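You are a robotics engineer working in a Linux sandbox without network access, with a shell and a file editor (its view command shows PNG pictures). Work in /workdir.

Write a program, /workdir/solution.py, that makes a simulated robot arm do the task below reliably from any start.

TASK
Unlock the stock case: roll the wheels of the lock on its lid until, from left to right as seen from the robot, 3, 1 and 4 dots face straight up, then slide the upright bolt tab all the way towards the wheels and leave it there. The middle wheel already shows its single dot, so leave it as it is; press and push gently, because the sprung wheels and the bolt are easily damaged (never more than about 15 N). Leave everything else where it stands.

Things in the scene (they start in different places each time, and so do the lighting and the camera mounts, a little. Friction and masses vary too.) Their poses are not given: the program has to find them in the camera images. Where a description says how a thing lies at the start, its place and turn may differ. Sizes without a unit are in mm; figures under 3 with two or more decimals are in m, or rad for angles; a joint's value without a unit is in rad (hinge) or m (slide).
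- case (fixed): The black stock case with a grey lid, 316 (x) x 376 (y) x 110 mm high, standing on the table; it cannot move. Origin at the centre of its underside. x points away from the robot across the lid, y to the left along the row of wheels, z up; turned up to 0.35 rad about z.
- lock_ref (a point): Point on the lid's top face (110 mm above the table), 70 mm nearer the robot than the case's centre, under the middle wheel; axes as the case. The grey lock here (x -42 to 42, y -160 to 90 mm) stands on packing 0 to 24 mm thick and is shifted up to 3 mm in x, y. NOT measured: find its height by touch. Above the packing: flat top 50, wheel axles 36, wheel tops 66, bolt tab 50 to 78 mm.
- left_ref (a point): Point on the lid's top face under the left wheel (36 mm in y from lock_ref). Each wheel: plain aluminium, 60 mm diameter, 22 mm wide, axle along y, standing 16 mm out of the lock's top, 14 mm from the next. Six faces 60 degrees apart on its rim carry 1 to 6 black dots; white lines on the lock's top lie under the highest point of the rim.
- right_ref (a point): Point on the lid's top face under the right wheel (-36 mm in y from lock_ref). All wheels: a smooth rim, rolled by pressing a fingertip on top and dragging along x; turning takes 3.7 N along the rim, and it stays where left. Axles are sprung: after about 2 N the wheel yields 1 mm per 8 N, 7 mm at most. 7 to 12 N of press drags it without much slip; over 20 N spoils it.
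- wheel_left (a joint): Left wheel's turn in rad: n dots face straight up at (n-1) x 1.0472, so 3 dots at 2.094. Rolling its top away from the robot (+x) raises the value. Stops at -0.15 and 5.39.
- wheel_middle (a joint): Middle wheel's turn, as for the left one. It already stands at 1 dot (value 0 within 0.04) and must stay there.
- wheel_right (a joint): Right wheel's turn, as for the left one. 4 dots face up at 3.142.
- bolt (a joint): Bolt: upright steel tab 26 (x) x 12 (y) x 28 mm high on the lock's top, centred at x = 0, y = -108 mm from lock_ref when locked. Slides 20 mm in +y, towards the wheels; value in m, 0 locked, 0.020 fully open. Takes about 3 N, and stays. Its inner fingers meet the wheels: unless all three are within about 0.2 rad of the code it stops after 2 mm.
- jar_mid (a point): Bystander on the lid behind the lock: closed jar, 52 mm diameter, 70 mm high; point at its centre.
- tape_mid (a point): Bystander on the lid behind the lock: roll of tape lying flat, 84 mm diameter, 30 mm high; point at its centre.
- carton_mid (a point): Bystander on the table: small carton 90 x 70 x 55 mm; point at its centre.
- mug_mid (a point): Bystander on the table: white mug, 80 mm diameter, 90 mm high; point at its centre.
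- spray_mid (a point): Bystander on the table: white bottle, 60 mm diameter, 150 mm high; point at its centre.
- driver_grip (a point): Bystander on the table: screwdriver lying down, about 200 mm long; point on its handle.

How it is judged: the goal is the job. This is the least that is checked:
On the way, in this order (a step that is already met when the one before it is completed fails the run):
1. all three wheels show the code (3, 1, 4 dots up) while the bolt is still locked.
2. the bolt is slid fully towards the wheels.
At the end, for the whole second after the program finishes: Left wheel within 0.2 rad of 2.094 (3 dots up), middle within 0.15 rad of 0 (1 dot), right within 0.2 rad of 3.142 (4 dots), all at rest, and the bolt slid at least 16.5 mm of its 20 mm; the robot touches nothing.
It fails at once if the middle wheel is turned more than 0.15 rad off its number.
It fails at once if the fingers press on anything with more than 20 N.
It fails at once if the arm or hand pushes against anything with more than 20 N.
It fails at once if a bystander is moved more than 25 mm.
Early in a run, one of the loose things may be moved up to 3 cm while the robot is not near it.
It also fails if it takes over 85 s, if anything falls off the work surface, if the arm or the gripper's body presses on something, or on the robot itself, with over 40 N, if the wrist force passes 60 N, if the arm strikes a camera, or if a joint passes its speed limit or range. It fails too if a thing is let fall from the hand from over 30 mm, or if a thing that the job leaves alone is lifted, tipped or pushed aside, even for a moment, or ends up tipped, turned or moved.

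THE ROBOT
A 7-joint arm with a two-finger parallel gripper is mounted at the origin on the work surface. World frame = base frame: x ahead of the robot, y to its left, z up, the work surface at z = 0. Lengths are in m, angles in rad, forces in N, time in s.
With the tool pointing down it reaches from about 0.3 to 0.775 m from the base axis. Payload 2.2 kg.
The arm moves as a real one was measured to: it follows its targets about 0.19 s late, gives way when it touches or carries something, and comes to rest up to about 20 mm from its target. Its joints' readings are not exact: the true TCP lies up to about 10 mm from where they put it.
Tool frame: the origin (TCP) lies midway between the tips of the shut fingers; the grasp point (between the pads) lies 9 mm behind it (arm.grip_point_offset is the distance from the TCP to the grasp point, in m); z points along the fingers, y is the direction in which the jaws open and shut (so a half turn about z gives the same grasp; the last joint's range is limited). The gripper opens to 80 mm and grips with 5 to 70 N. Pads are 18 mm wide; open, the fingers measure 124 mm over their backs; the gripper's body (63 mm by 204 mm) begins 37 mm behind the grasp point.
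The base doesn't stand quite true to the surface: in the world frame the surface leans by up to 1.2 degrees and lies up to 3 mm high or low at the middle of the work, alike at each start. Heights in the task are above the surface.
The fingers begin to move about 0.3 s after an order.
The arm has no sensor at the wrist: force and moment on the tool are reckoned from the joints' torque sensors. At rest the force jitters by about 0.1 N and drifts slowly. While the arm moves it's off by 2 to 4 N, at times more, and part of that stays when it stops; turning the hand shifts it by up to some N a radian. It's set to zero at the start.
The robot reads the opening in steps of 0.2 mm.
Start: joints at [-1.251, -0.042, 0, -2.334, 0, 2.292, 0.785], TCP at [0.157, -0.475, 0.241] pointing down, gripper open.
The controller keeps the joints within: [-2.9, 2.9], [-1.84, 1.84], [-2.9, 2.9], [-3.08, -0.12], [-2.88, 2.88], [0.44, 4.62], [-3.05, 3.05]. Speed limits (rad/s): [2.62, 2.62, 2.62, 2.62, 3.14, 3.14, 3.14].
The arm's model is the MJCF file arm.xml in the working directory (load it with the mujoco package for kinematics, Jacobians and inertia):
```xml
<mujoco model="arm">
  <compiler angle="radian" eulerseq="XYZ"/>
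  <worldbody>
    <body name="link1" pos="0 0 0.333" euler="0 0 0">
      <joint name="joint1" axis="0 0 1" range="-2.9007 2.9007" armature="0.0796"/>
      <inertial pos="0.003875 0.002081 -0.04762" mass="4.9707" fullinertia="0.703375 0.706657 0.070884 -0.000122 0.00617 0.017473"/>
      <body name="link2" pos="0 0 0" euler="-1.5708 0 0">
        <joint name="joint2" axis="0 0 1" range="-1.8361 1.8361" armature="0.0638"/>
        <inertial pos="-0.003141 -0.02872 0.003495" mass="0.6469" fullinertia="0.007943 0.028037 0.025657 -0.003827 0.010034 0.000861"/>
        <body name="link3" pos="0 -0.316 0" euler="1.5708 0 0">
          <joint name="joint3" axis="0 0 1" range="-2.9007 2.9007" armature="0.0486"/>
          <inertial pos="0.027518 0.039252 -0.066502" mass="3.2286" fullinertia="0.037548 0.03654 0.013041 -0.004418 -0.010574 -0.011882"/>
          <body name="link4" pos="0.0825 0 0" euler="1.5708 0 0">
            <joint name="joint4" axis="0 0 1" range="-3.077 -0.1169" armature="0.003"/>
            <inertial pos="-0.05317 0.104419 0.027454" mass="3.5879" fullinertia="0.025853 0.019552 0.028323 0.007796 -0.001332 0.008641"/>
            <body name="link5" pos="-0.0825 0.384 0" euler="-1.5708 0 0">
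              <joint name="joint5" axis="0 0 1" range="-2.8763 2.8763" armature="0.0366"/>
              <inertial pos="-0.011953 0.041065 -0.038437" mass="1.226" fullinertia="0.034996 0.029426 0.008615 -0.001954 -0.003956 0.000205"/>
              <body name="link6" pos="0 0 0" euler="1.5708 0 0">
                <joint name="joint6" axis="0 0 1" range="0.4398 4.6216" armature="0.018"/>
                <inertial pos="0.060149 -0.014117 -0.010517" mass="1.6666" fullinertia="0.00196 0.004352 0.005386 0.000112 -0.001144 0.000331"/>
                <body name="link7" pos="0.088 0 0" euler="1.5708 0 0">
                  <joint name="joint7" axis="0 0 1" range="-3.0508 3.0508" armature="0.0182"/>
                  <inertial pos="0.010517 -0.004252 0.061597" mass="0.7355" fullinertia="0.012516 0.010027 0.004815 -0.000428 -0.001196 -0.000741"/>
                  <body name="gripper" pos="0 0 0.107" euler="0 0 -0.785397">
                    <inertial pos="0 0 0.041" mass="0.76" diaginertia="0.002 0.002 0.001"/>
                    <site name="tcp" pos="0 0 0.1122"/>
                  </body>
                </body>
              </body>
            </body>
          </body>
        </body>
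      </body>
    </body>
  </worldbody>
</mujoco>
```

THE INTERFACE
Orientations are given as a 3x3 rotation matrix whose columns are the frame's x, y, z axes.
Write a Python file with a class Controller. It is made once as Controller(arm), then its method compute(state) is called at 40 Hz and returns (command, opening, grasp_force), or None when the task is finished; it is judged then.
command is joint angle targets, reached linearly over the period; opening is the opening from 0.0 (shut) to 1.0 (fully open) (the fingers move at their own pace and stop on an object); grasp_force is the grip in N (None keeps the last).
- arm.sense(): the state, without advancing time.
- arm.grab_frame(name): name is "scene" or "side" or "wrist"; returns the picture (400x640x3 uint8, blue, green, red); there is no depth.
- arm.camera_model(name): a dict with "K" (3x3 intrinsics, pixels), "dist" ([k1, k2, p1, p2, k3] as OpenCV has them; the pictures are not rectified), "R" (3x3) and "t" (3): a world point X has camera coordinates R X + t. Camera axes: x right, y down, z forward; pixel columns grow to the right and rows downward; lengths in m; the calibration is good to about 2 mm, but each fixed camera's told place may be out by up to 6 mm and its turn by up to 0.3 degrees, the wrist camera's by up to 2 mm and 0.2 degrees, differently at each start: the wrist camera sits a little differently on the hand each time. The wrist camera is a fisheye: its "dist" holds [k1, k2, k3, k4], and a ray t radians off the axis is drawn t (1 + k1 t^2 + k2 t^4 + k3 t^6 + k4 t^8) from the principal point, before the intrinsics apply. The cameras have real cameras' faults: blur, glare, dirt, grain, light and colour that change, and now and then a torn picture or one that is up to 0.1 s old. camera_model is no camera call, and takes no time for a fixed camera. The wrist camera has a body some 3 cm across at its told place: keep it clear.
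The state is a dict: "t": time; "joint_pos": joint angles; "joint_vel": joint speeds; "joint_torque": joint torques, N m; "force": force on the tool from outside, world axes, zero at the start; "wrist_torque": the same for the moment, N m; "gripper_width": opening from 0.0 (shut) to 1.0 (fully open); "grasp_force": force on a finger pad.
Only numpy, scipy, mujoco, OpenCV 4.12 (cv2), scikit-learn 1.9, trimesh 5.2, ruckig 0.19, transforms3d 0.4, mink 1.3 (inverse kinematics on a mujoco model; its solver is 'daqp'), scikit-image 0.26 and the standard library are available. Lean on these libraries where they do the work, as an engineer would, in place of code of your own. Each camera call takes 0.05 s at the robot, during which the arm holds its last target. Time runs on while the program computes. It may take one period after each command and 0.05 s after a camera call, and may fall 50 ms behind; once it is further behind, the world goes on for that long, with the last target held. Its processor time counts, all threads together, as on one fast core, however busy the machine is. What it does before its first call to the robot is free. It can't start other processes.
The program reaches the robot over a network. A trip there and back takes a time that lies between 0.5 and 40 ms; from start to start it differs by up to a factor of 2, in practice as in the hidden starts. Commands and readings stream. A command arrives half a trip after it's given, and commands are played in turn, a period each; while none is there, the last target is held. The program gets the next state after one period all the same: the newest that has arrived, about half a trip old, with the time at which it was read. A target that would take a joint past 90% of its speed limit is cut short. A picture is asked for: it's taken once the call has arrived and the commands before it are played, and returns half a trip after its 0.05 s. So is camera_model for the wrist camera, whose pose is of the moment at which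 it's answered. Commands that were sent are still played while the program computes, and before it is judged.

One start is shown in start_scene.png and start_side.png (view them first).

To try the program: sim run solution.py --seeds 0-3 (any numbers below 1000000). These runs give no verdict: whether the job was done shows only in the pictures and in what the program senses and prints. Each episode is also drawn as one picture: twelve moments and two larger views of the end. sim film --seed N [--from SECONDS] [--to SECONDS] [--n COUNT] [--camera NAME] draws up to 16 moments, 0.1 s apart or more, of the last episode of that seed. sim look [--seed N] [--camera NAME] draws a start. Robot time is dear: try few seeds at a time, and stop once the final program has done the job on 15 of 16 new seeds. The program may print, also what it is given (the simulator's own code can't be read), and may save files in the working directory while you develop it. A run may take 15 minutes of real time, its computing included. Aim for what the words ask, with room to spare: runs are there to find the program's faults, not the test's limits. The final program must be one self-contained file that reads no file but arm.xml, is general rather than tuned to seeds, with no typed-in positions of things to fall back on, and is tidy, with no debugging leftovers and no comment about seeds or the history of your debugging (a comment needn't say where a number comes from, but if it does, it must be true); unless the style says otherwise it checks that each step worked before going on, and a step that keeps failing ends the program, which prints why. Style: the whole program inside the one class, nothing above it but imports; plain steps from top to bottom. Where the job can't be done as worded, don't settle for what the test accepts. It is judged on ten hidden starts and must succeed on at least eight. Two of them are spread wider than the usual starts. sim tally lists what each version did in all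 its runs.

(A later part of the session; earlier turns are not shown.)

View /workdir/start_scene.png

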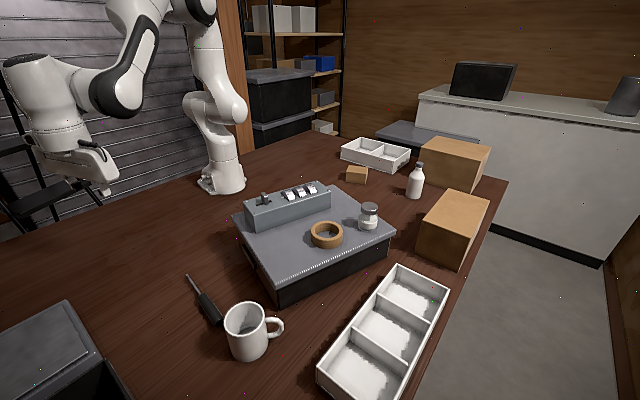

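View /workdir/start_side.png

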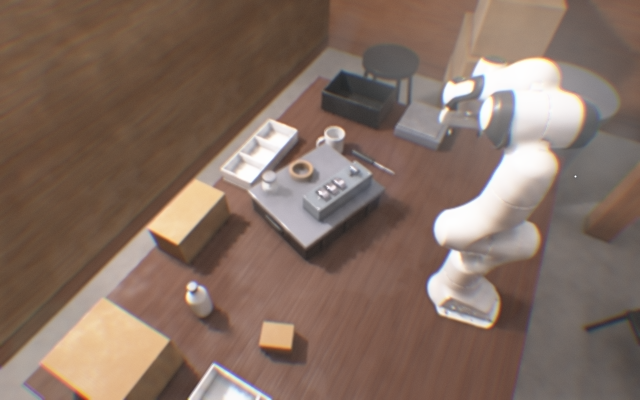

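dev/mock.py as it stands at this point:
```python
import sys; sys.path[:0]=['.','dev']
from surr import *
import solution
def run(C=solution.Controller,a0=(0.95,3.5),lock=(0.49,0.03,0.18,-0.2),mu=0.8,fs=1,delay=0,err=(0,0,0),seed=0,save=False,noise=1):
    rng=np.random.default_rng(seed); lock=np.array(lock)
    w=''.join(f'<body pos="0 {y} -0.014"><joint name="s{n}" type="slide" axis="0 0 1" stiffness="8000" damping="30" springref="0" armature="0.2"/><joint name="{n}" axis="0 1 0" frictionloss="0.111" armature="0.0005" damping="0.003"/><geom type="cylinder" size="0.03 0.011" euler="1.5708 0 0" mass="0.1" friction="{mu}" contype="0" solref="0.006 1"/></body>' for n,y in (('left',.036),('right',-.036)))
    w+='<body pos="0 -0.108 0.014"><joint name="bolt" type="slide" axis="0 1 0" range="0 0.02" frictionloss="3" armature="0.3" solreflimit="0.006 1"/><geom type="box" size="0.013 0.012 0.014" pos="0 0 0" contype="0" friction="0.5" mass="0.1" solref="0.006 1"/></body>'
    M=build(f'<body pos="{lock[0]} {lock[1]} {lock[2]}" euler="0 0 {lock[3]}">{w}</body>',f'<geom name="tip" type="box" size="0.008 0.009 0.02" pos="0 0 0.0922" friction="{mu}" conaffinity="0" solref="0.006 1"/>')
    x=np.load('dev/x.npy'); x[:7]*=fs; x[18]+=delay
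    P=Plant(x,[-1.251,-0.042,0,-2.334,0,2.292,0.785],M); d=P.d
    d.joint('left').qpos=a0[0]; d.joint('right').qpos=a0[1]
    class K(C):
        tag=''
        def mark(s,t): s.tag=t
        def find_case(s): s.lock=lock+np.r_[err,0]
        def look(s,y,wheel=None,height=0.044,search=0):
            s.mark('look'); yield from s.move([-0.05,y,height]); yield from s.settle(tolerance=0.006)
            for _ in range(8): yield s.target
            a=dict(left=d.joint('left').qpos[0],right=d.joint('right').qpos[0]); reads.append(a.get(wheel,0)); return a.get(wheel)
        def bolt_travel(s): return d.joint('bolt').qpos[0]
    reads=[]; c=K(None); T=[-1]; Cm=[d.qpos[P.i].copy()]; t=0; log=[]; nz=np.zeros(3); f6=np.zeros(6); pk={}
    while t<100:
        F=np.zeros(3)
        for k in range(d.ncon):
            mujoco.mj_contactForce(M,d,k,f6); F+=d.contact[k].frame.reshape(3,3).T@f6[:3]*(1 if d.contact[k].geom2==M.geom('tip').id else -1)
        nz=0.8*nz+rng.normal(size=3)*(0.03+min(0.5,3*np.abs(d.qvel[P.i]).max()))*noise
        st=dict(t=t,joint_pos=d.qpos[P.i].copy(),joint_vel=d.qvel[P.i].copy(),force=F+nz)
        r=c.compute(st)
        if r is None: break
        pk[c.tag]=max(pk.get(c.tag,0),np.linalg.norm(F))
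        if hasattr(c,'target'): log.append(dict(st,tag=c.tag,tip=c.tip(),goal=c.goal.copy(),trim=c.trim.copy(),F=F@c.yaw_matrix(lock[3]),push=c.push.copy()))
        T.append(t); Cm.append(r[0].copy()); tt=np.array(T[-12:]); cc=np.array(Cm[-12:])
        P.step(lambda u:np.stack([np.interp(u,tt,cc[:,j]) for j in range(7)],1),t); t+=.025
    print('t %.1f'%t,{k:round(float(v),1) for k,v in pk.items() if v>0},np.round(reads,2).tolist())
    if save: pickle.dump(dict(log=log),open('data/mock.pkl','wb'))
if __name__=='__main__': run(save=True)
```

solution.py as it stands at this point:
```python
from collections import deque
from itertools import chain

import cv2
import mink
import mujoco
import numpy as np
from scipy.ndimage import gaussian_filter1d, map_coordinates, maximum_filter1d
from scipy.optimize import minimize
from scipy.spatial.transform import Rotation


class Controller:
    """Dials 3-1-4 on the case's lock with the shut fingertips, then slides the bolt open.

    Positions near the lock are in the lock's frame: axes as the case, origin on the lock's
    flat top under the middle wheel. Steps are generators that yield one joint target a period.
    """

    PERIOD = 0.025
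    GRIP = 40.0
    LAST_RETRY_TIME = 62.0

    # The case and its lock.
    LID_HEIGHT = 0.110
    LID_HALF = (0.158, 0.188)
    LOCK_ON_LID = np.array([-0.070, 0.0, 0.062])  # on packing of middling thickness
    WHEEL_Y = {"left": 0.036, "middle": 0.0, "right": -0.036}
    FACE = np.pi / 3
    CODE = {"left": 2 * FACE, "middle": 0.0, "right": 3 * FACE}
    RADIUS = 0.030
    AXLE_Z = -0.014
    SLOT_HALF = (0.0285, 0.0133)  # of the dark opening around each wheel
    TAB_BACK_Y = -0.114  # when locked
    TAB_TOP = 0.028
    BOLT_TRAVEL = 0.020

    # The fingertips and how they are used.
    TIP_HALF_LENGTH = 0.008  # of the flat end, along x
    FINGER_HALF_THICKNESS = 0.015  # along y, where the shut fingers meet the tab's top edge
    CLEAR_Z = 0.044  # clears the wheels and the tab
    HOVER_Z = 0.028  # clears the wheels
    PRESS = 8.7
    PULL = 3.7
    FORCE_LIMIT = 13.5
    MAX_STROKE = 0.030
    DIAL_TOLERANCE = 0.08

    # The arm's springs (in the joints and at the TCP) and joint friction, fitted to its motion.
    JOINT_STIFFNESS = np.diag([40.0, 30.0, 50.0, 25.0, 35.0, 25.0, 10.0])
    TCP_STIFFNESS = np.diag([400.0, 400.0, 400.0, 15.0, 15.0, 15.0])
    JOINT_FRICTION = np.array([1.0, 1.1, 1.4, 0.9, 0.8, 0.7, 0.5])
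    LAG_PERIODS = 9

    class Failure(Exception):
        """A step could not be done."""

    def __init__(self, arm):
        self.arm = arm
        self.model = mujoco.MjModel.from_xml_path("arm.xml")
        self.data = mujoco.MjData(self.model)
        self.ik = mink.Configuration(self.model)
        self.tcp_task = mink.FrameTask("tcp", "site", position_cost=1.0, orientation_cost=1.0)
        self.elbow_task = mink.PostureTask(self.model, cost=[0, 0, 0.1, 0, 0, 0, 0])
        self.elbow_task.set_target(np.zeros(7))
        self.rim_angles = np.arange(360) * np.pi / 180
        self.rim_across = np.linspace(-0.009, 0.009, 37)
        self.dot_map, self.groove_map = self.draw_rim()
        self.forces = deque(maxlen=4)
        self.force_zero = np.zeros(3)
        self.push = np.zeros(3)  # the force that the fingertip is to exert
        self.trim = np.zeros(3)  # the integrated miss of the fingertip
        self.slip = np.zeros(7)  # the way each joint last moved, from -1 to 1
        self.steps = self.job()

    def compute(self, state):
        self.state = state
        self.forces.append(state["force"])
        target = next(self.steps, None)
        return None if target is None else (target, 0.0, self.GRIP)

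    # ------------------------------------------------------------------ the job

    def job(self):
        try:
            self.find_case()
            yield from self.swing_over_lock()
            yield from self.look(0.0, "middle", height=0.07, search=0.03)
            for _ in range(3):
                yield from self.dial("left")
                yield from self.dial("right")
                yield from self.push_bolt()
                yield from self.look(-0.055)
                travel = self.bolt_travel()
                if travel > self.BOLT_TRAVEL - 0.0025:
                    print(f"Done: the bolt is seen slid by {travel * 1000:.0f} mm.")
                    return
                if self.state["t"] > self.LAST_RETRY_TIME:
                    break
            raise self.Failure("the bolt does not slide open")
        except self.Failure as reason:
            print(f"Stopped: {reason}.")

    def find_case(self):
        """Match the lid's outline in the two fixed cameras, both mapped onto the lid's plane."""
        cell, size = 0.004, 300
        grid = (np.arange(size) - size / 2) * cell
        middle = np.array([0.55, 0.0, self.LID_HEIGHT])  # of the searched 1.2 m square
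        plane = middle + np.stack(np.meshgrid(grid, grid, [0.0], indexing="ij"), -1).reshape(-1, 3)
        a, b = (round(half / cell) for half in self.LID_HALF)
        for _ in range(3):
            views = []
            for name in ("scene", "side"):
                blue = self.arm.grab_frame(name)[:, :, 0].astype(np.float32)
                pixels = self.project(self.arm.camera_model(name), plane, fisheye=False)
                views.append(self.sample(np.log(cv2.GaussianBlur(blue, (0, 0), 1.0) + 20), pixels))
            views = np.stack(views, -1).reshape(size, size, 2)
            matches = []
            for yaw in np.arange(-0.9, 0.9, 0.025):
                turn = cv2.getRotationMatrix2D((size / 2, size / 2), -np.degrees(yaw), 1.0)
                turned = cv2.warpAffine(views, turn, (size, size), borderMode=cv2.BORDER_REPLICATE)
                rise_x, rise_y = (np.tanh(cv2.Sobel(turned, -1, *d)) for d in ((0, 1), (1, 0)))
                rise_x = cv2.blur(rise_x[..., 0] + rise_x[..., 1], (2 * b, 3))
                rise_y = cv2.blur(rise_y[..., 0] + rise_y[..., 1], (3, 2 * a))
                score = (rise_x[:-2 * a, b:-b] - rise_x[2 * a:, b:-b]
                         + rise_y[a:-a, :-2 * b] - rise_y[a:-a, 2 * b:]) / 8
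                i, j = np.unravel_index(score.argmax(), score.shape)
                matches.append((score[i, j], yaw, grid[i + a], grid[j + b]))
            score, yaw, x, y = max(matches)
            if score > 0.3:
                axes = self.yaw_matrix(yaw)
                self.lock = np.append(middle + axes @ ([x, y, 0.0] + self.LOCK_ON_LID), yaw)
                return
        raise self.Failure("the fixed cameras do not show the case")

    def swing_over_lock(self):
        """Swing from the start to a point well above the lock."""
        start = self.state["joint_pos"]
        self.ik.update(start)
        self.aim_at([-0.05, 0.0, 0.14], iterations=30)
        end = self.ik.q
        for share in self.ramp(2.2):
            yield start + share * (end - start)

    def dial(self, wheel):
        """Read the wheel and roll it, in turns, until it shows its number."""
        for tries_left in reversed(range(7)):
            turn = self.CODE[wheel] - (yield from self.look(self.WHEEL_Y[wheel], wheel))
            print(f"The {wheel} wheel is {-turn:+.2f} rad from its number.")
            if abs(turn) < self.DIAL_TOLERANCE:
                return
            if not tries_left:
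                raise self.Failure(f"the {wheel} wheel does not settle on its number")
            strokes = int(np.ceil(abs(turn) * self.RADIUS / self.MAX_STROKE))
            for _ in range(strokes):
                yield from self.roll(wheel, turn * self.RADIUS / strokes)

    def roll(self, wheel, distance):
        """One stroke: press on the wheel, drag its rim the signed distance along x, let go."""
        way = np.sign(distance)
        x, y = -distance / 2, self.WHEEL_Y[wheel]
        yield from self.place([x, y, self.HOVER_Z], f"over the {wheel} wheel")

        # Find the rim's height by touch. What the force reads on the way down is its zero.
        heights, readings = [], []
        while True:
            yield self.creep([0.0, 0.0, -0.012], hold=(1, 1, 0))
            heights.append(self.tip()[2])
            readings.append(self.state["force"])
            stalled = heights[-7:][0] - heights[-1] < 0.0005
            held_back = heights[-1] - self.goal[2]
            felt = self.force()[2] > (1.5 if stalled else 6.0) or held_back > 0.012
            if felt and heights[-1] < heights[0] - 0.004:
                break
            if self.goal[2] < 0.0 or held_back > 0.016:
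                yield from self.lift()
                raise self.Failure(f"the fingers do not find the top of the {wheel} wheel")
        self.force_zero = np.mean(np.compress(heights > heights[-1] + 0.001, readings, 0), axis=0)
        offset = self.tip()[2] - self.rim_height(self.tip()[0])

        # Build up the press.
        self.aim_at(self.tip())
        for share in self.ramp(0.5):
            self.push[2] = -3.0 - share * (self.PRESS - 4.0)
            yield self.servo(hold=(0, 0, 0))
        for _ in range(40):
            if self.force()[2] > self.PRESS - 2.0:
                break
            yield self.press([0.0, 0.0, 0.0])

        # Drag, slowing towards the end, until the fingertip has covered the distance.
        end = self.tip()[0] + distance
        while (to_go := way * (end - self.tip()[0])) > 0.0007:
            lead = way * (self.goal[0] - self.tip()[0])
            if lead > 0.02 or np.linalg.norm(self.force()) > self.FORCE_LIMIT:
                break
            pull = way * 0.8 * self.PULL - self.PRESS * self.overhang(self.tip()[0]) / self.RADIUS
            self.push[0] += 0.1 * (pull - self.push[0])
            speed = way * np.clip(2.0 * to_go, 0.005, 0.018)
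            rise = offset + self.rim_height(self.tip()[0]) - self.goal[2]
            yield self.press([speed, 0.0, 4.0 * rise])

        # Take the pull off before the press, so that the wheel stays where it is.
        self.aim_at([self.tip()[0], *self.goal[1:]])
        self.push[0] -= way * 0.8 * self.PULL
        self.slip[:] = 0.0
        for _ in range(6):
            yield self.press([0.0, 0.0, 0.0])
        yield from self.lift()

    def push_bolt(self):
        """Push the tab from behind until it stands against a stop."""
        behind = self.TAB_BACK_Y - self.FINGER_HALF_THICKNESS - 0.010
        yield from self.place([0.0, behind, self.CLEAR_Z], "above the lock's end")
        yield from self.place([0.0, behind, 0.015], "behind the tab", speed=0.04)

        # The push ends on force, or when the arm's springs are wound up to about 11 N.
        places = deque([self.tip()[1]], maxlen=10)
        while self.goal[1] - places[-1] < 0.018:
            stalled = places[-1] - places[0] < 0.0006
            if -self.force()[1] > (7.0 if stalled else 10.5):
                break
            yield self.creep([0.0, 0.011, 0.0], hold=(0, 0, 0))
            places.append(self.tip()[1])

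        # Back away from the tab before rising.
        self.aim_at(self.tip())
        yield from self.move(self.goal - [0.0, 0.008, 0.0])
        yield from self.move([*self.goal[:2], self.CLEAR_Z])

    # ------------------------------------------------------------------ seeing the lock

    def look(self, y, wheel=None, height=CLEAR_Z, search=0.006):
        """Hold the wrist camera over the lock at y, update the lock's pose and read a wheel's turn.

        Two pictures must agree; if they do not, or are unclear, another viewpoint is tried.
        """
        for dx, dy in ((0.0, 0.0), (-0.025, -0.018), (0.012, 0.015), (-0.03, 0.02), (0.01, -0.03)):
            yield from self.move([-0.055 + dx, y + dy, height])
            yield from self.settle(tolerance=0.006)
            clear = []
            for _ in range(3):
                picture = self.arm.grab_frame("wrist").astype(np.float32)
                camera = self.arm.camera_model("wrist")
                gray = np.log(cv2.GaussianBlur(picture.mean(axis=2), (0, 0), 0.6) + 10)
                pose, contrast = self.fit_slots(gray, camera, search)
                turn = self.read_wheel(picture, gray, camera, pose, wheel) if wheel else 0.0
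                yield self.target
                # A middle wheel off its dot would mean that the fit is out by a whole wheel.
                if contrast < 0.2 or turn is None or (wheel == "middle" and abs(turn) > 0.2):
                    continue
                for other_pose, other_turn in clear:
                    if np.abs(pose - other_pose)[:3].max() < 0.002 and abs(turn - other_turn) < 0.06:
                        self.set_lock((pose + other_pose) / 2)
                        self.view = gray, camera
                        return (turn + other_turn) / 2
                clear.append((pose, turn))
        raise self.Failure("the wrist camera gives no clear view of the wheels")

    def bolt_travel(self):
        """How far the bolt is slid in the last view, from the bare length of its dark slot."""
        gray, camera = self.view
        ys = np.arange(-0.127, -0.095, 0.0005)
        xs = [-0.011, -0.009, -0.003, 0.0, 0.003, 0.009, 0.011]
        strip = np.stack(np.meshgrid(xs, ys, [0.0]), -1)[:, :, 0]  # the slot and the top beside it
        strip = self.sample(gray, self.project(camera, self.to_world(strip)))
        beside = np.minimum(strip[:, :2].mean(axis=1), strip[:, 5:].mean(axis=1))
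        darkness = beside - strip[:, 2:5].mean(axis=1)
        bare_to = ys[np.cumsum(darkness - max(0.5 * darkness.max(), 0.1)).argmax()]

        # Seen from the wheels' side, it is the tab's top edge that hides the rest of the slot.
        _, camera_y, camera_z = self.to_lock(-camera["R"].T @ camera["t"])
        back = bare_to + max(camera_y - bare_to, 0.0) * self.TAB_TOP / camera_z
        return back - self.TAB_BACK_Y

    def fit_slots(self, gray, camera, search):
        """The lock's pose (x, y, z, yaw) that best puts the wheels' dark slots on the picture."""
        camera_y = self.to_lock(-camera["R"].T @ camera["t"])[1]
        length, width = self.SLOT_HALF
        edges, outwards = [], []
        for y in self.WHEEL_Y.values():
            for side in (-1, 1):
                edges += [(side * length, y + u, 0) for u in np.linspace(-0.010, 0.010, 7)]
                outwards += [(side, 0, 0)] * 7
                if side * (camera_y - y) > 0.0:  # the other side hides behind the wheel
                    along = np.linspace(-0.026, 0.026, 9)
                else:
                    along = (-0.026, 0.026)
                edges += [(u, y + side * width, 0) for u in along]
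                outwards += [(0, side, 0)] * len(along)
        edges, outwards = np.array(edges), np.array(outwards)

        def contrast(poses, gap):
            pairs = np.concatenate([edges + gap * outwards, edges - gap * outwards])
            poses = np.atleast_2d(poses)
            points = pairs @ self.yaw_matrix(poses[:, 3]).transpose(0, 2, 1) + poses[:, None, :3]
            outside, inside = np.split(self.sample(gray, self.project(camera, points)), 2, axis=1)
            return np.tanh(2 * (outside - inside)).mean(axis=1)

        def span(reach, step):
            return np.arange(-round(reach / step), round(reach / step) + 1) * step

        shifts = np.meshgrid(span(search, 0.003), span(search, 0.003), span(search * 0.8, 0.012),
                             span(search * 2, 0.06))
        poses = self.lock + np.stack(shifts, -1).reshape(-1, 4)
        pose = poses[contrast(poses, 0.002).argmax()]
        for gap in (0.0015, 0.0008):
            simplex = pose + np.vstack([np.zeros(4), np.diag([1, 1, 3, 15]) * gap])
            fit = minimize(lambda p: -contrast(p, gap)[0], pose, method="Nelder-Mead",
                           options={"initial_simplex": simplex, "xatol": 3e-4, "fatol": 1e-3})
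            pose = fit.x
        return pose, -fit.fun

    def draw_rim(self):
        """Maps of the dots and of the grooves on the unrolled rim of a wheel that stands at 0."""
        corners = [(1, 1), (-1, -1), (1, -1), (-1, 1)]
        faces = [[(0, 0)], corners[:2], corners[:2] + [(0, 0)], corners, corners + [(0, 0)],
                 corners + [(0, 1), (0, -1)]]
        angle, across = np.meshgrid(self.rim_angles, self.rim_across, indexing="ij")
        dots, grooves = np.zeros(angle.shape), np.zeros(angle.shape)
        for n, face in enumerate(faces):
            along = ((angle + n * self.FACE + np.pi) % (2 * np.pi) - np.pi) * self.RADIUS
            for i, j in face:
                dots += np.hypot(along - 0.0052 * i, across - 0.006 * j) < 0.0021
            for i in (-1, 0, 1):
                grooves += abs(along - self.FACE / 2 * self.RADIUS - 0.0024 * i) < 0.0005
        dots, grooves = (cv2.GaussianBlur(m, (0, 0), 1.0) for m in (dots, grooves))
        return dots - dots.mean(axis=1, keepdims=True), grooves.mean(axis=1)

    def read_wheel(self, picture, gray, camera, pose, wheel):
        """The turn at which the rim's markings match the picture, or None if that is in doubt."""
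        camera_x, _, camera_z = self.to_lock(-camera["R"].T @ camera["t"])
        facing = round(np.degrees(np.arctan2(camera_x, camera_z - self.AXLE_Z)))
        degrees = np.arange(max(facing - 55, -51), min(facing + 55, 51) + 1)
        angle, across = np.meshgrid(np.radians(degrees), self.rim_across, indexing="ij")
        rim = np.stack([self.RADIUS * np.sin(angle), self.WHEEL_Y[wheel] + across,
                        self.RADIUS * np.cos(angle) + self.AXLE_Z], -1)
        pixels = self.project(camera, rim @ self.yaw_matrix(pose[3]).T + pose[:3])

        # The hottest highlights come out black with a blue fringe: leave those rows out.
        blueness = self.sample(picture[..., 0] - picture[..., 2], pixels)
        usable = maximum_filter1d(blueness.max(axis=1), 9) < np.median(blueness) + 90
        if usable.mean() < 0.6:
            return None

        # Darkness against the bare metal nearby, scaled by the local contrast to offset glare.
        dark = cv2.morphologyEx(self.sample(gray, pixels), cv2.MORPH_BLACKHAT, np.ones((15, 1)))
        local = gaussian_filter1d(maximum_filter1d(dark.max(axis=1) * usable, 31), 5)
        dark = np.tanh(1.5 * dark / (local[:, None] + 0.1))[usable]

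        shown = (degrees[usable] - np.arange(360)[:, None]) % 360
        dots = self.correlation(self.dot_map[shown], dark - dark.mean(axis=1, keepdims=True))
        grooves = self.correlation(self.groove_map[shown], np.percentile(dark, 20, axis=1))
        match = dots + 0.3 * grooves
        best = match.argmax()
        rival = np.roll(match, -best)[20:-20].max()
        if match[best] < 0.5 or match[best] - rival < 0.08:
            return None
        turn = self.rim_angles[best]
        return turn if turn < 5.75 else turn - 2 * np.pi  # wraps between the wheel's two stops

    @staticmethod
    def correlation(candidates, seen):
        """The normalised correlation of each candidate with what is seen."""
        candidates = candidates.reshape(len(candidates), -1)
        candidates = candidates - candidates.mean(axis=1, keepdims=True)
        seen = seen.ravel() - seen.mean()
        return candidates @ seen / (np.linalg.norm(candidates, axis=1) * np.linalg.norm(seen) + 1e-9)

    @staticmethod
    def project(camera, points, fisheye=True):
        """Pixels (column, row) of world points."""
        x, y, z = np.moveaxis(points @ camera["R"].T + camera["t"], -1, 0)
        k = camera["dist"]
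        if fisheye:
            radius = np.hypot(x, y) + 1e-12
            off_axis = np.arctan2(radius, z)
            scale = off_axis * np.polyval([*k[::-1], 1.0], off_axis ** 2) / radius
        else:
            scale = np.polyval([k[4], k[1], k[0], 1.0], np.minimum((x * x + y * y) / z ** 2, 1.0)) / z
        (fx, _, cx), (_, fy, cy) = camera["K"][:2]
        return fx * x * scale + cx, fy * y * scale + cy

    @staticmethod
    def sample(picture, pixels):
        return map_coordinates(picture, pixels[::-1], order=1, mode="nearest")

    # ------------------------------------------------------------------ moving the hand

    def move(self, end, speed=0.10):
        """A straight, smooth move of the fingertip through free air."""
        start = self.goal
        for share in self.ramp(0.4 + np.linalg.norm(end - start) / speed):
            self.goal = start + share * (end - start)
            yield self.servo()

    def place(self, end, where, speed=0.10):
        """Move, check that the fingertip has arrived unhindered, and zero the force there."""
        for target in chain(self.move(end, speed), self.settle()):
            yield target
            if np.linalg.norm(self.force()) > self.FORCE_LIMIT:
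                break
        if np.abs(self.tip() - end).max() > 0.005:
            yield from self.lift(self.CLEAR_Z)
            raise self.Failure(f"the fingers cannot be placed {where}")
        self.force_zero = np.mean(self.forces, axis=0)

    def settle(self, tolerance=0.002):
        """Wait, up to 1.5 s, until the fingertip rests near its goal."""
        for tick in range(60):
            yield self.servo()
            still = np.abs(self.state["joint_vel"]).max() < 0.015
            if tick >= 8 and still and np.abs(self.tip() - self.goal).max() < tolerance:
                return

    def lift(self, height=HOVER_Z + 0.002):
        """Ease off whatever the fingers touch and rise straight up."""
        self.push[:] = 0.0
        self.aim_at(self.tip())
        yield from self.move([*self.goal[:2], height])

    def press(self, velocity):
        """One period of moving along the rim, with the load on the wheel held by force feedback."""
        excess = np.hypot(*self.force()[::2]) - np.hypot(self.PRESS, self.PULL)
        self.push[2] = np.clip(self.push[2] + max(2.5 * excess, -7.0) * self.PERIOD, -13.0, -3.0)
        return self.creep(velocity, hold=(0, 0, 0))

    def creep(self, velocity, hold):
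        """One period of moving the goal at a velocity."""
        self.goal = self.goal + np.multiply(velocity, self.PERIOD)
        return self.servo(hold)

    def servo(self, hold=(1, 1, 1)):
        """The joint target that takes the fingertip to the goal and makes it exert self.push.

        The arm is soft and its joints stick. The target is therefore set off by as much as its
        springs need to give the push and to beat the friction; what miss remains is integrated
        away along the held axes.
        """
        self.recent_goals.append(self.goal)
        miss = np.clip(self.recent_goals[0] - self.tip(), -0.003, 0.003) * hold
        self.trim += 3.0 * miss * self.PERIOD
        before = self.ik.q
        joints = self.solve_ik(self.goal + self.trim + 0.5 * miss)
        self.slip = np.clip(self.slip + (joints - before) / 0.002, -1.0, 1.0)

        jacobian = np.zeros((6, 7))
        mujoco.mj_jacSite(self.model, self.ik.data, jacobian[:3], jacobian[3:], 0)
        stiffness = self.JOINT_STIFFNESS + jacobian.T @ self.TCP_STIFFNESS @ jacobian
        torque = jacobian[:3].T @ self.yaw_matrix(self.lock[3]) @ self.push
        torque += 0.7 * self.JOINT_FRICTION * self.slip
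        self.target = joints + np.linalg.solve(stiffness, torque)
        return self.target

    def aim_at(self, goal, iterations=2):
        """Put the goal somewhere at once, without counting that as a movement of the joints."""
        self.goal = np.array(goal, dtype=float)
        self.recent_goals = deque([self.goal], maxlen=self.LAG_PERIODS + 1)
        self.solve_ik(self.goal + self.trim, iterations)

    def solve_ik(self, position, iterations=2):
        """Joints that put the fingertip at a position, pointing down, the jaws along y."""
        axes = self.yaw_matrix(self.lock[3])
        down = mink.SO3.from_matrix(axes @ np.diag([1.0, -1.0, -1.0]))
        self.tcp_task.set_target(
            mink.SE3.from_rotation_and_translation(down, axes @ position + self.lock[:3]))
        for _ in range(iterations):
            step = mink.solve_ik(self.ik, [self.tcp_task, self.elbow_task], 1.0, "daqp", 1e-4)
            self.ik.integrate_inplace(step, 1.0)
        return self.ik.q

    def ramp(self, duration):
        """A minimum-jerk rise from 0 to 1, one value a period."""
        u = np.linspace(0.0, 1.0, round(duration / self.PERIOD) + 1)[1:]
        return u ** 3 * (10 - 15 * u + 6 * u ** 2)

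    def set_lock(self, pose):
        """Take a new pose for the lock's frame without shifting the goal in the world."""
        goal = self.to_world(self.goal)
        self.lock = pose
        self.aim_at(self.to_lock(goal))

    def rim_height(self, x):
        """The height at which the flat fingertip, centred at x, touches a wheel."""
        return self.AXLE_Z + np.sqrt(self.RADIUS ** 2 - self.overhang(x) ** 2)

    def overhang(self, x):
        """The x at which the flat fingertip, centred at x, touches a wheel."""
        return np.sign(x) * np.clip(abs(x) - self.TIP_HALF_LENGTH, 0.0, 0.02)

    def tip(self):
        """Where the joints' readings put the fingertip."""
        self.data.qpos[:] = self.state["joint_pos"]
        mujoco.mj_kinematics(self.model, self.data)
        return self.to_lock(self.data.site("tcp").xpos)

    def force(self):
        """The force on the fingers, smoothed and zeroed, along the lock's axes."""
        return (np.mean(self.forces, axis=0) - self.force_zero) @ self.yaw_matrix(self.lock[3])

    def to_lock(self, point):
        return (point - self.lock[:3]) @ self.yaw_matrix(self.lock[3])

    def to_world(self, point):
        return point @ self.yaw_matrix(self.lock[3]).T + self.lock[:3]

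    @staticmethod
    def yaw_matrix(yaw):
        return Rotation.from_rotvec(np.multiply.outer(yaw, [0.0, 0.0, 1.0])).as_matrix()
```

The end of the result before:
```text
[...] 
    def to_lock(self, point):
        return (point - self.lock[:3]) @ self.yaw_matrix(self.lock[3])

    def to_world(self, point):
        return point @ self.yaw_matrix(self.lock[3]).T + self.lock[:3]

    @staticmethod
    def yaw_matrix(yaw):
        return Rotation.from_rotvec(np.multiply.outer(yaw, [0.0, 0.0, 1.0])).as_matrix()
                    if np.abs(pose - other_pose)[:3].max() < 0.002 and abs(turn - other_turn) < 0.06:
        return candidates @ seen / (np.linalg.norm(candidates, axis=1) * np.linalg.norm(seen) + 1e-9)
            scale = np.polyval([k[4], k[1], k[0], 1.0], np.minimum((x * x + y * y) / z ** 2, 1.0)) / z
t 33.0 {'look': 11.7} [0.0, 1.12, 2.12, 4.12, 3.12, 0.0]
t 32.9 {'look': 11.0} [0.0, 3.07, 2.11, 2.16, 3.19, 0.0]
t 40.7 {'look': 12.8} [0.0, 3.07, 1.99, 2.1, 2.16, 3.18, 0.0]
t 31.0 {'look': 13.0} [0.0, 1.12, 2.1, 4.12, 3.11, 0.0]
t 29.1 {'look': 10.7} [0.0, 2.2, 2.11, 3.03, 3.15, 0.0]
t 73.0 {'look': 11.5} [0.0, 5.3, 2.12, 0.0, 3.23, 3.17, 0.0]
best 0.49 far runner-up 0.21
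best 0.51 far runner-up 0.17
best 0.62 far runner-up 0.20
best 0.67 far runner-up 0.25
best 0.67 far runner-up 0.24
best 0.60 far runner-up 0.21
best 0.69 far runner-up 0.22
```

```bash
cd /workdir; python - <<'E'
s=open('solution.py').read()
def rep(a,b):
    global s
    assert s.count(a)==1,a; s=s.replace(a,b)
rep('''                    if np.abs(pose - other_pose)[:3].max() < 0.002 and abs(turn - other_turn) < 0.06:
''','''                    same_place = np.abs(pose - other_pose)[:3].max() < 0.002
                    if same_place and abs(turn - other_turn) < 0.06:
''')
rep('''        return candidates @ seen / (np.linalg.norm(candidates, axis=1) * np.linalg.norm(seen) + 1e-9)
''','''        sizes = np.linalg.norm(candidates, axis=1) * np.linalg.norm(seen)
        return candidates @ seen / (sizes + 1e-9)
''')
rep('''            scale = np.polyval([k[4], k[1], k[0], 1.0], np.minimum((x * x + y * y) / z ** 2, 1.0)) / z
''','''            radius_squared = np.minimum((x * x + y * y) / z ** 2, 1.0)
            scale = np.polyval([k[4], k[1], k[0], 1.0], radius_squared) / z
''')
open('solution.py','w').write(s)
E
sed 's/range="0 0.02"/range="0 0.002"/' dev/mock.py > dev/mock_jam.py; OMP_NUM_THREADS=1 python dev/mock_jam.py; sim run solution.py --seeds 100-103
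```

```text
The left wheel is -1.14 rad from its number.
The left wheel is +0.03 rad from its number.
The right wheel is +0.36 rad from its number.
The right wheel is +0.01 rad from its number.
The left wheel is +0.03 rad from its number.
The right wheel is +0.01 rad from its number.
The left wheel is +0.03 rad from its number.
The right wheel is +0.01 rad from its number.
Stopped: the bolt does not slide open.
t 58.4 {'look': 10.5} [0.0, 0.95, 2.13, 3.5, 3.15, 0.0, 2.13, 3.15, 0.0, 2.13, 3.15, 0.0]
seed 100: ran (40.72 s, 0.35 s of it while the program computed)
  peaks (forces smoothed over 0.04 s; joint_speed as a share of its limit): {'wrist_N': 13.28, 'joint_speed': 0.45}
  printed:
    The left wheel is -0.68 rad from its number.
    The left wheel is -0.02 rad from its number.
    The right wheel is -1.64 rad from its number.
    The right wheel is -0.00 rad from its number.
    Done: the bolt is seen slid by 21 mm.
seed 101: ran (44.78 s, 0.36 s of it while the program computed)
  peaks (forces smoothed over 0.04 s; joint_speed as a share of its limit): {'wrist_N': 11.4, 'joint_speed': 0.33}
  printed:
    The left wheel is +1.36 rad from its number.
    The left wheel is -0.02 rad from its number.
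    The right wheel is -1.29 rad from its number.
    The right wheel is -0.02 rad from its number.
    Done: the bolt is seen slid by 21 mm.
seed 102: ran (45.44 s, 0.33 s of it while the program computed)
  peaks (forces smoothed over 0.04 s; joint_speed as a share of its limit): {'wrist_N': 12.04, 'joint_speed': 0.4}
  printed:
    The left wheel is +1.43 rad from its number.
    The left wheel is -0.01 rad from its number.
    The right wheel is -1.59 rad from its number.
    The right wheel is -0.00 rad from its number.
    Done: the bolt is seen slid by 20 mm.
seed 103: ran (39.31 s, 0.34 s of it while the program computed)
  peaks (forces smoothed over 0.04 s; joint_speed as a share of its limit): {'wrist_N': 11.74, 'joint_speed': 0.43}
  printed:
    The left wheel is -0.73 rad from its number.
    The left wheel is -0.02 rad from its number.
    The right wheel is -1.03 rad from its number.
    The right wheel is -0.00 rad from its number.
    Done: the bolt is seen slid by 21 mm.
seed 100 drawn, picture: /workdir/pics/film_16_100.png
seed 101 drawn, picture: /workdir/pics/film_16_101.png
seed 102 drawn, picture: /workdir/pics/film_16_102.png
seed 103 drawn, picture: /workdir/pics/film_16_103.png
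4 run
```

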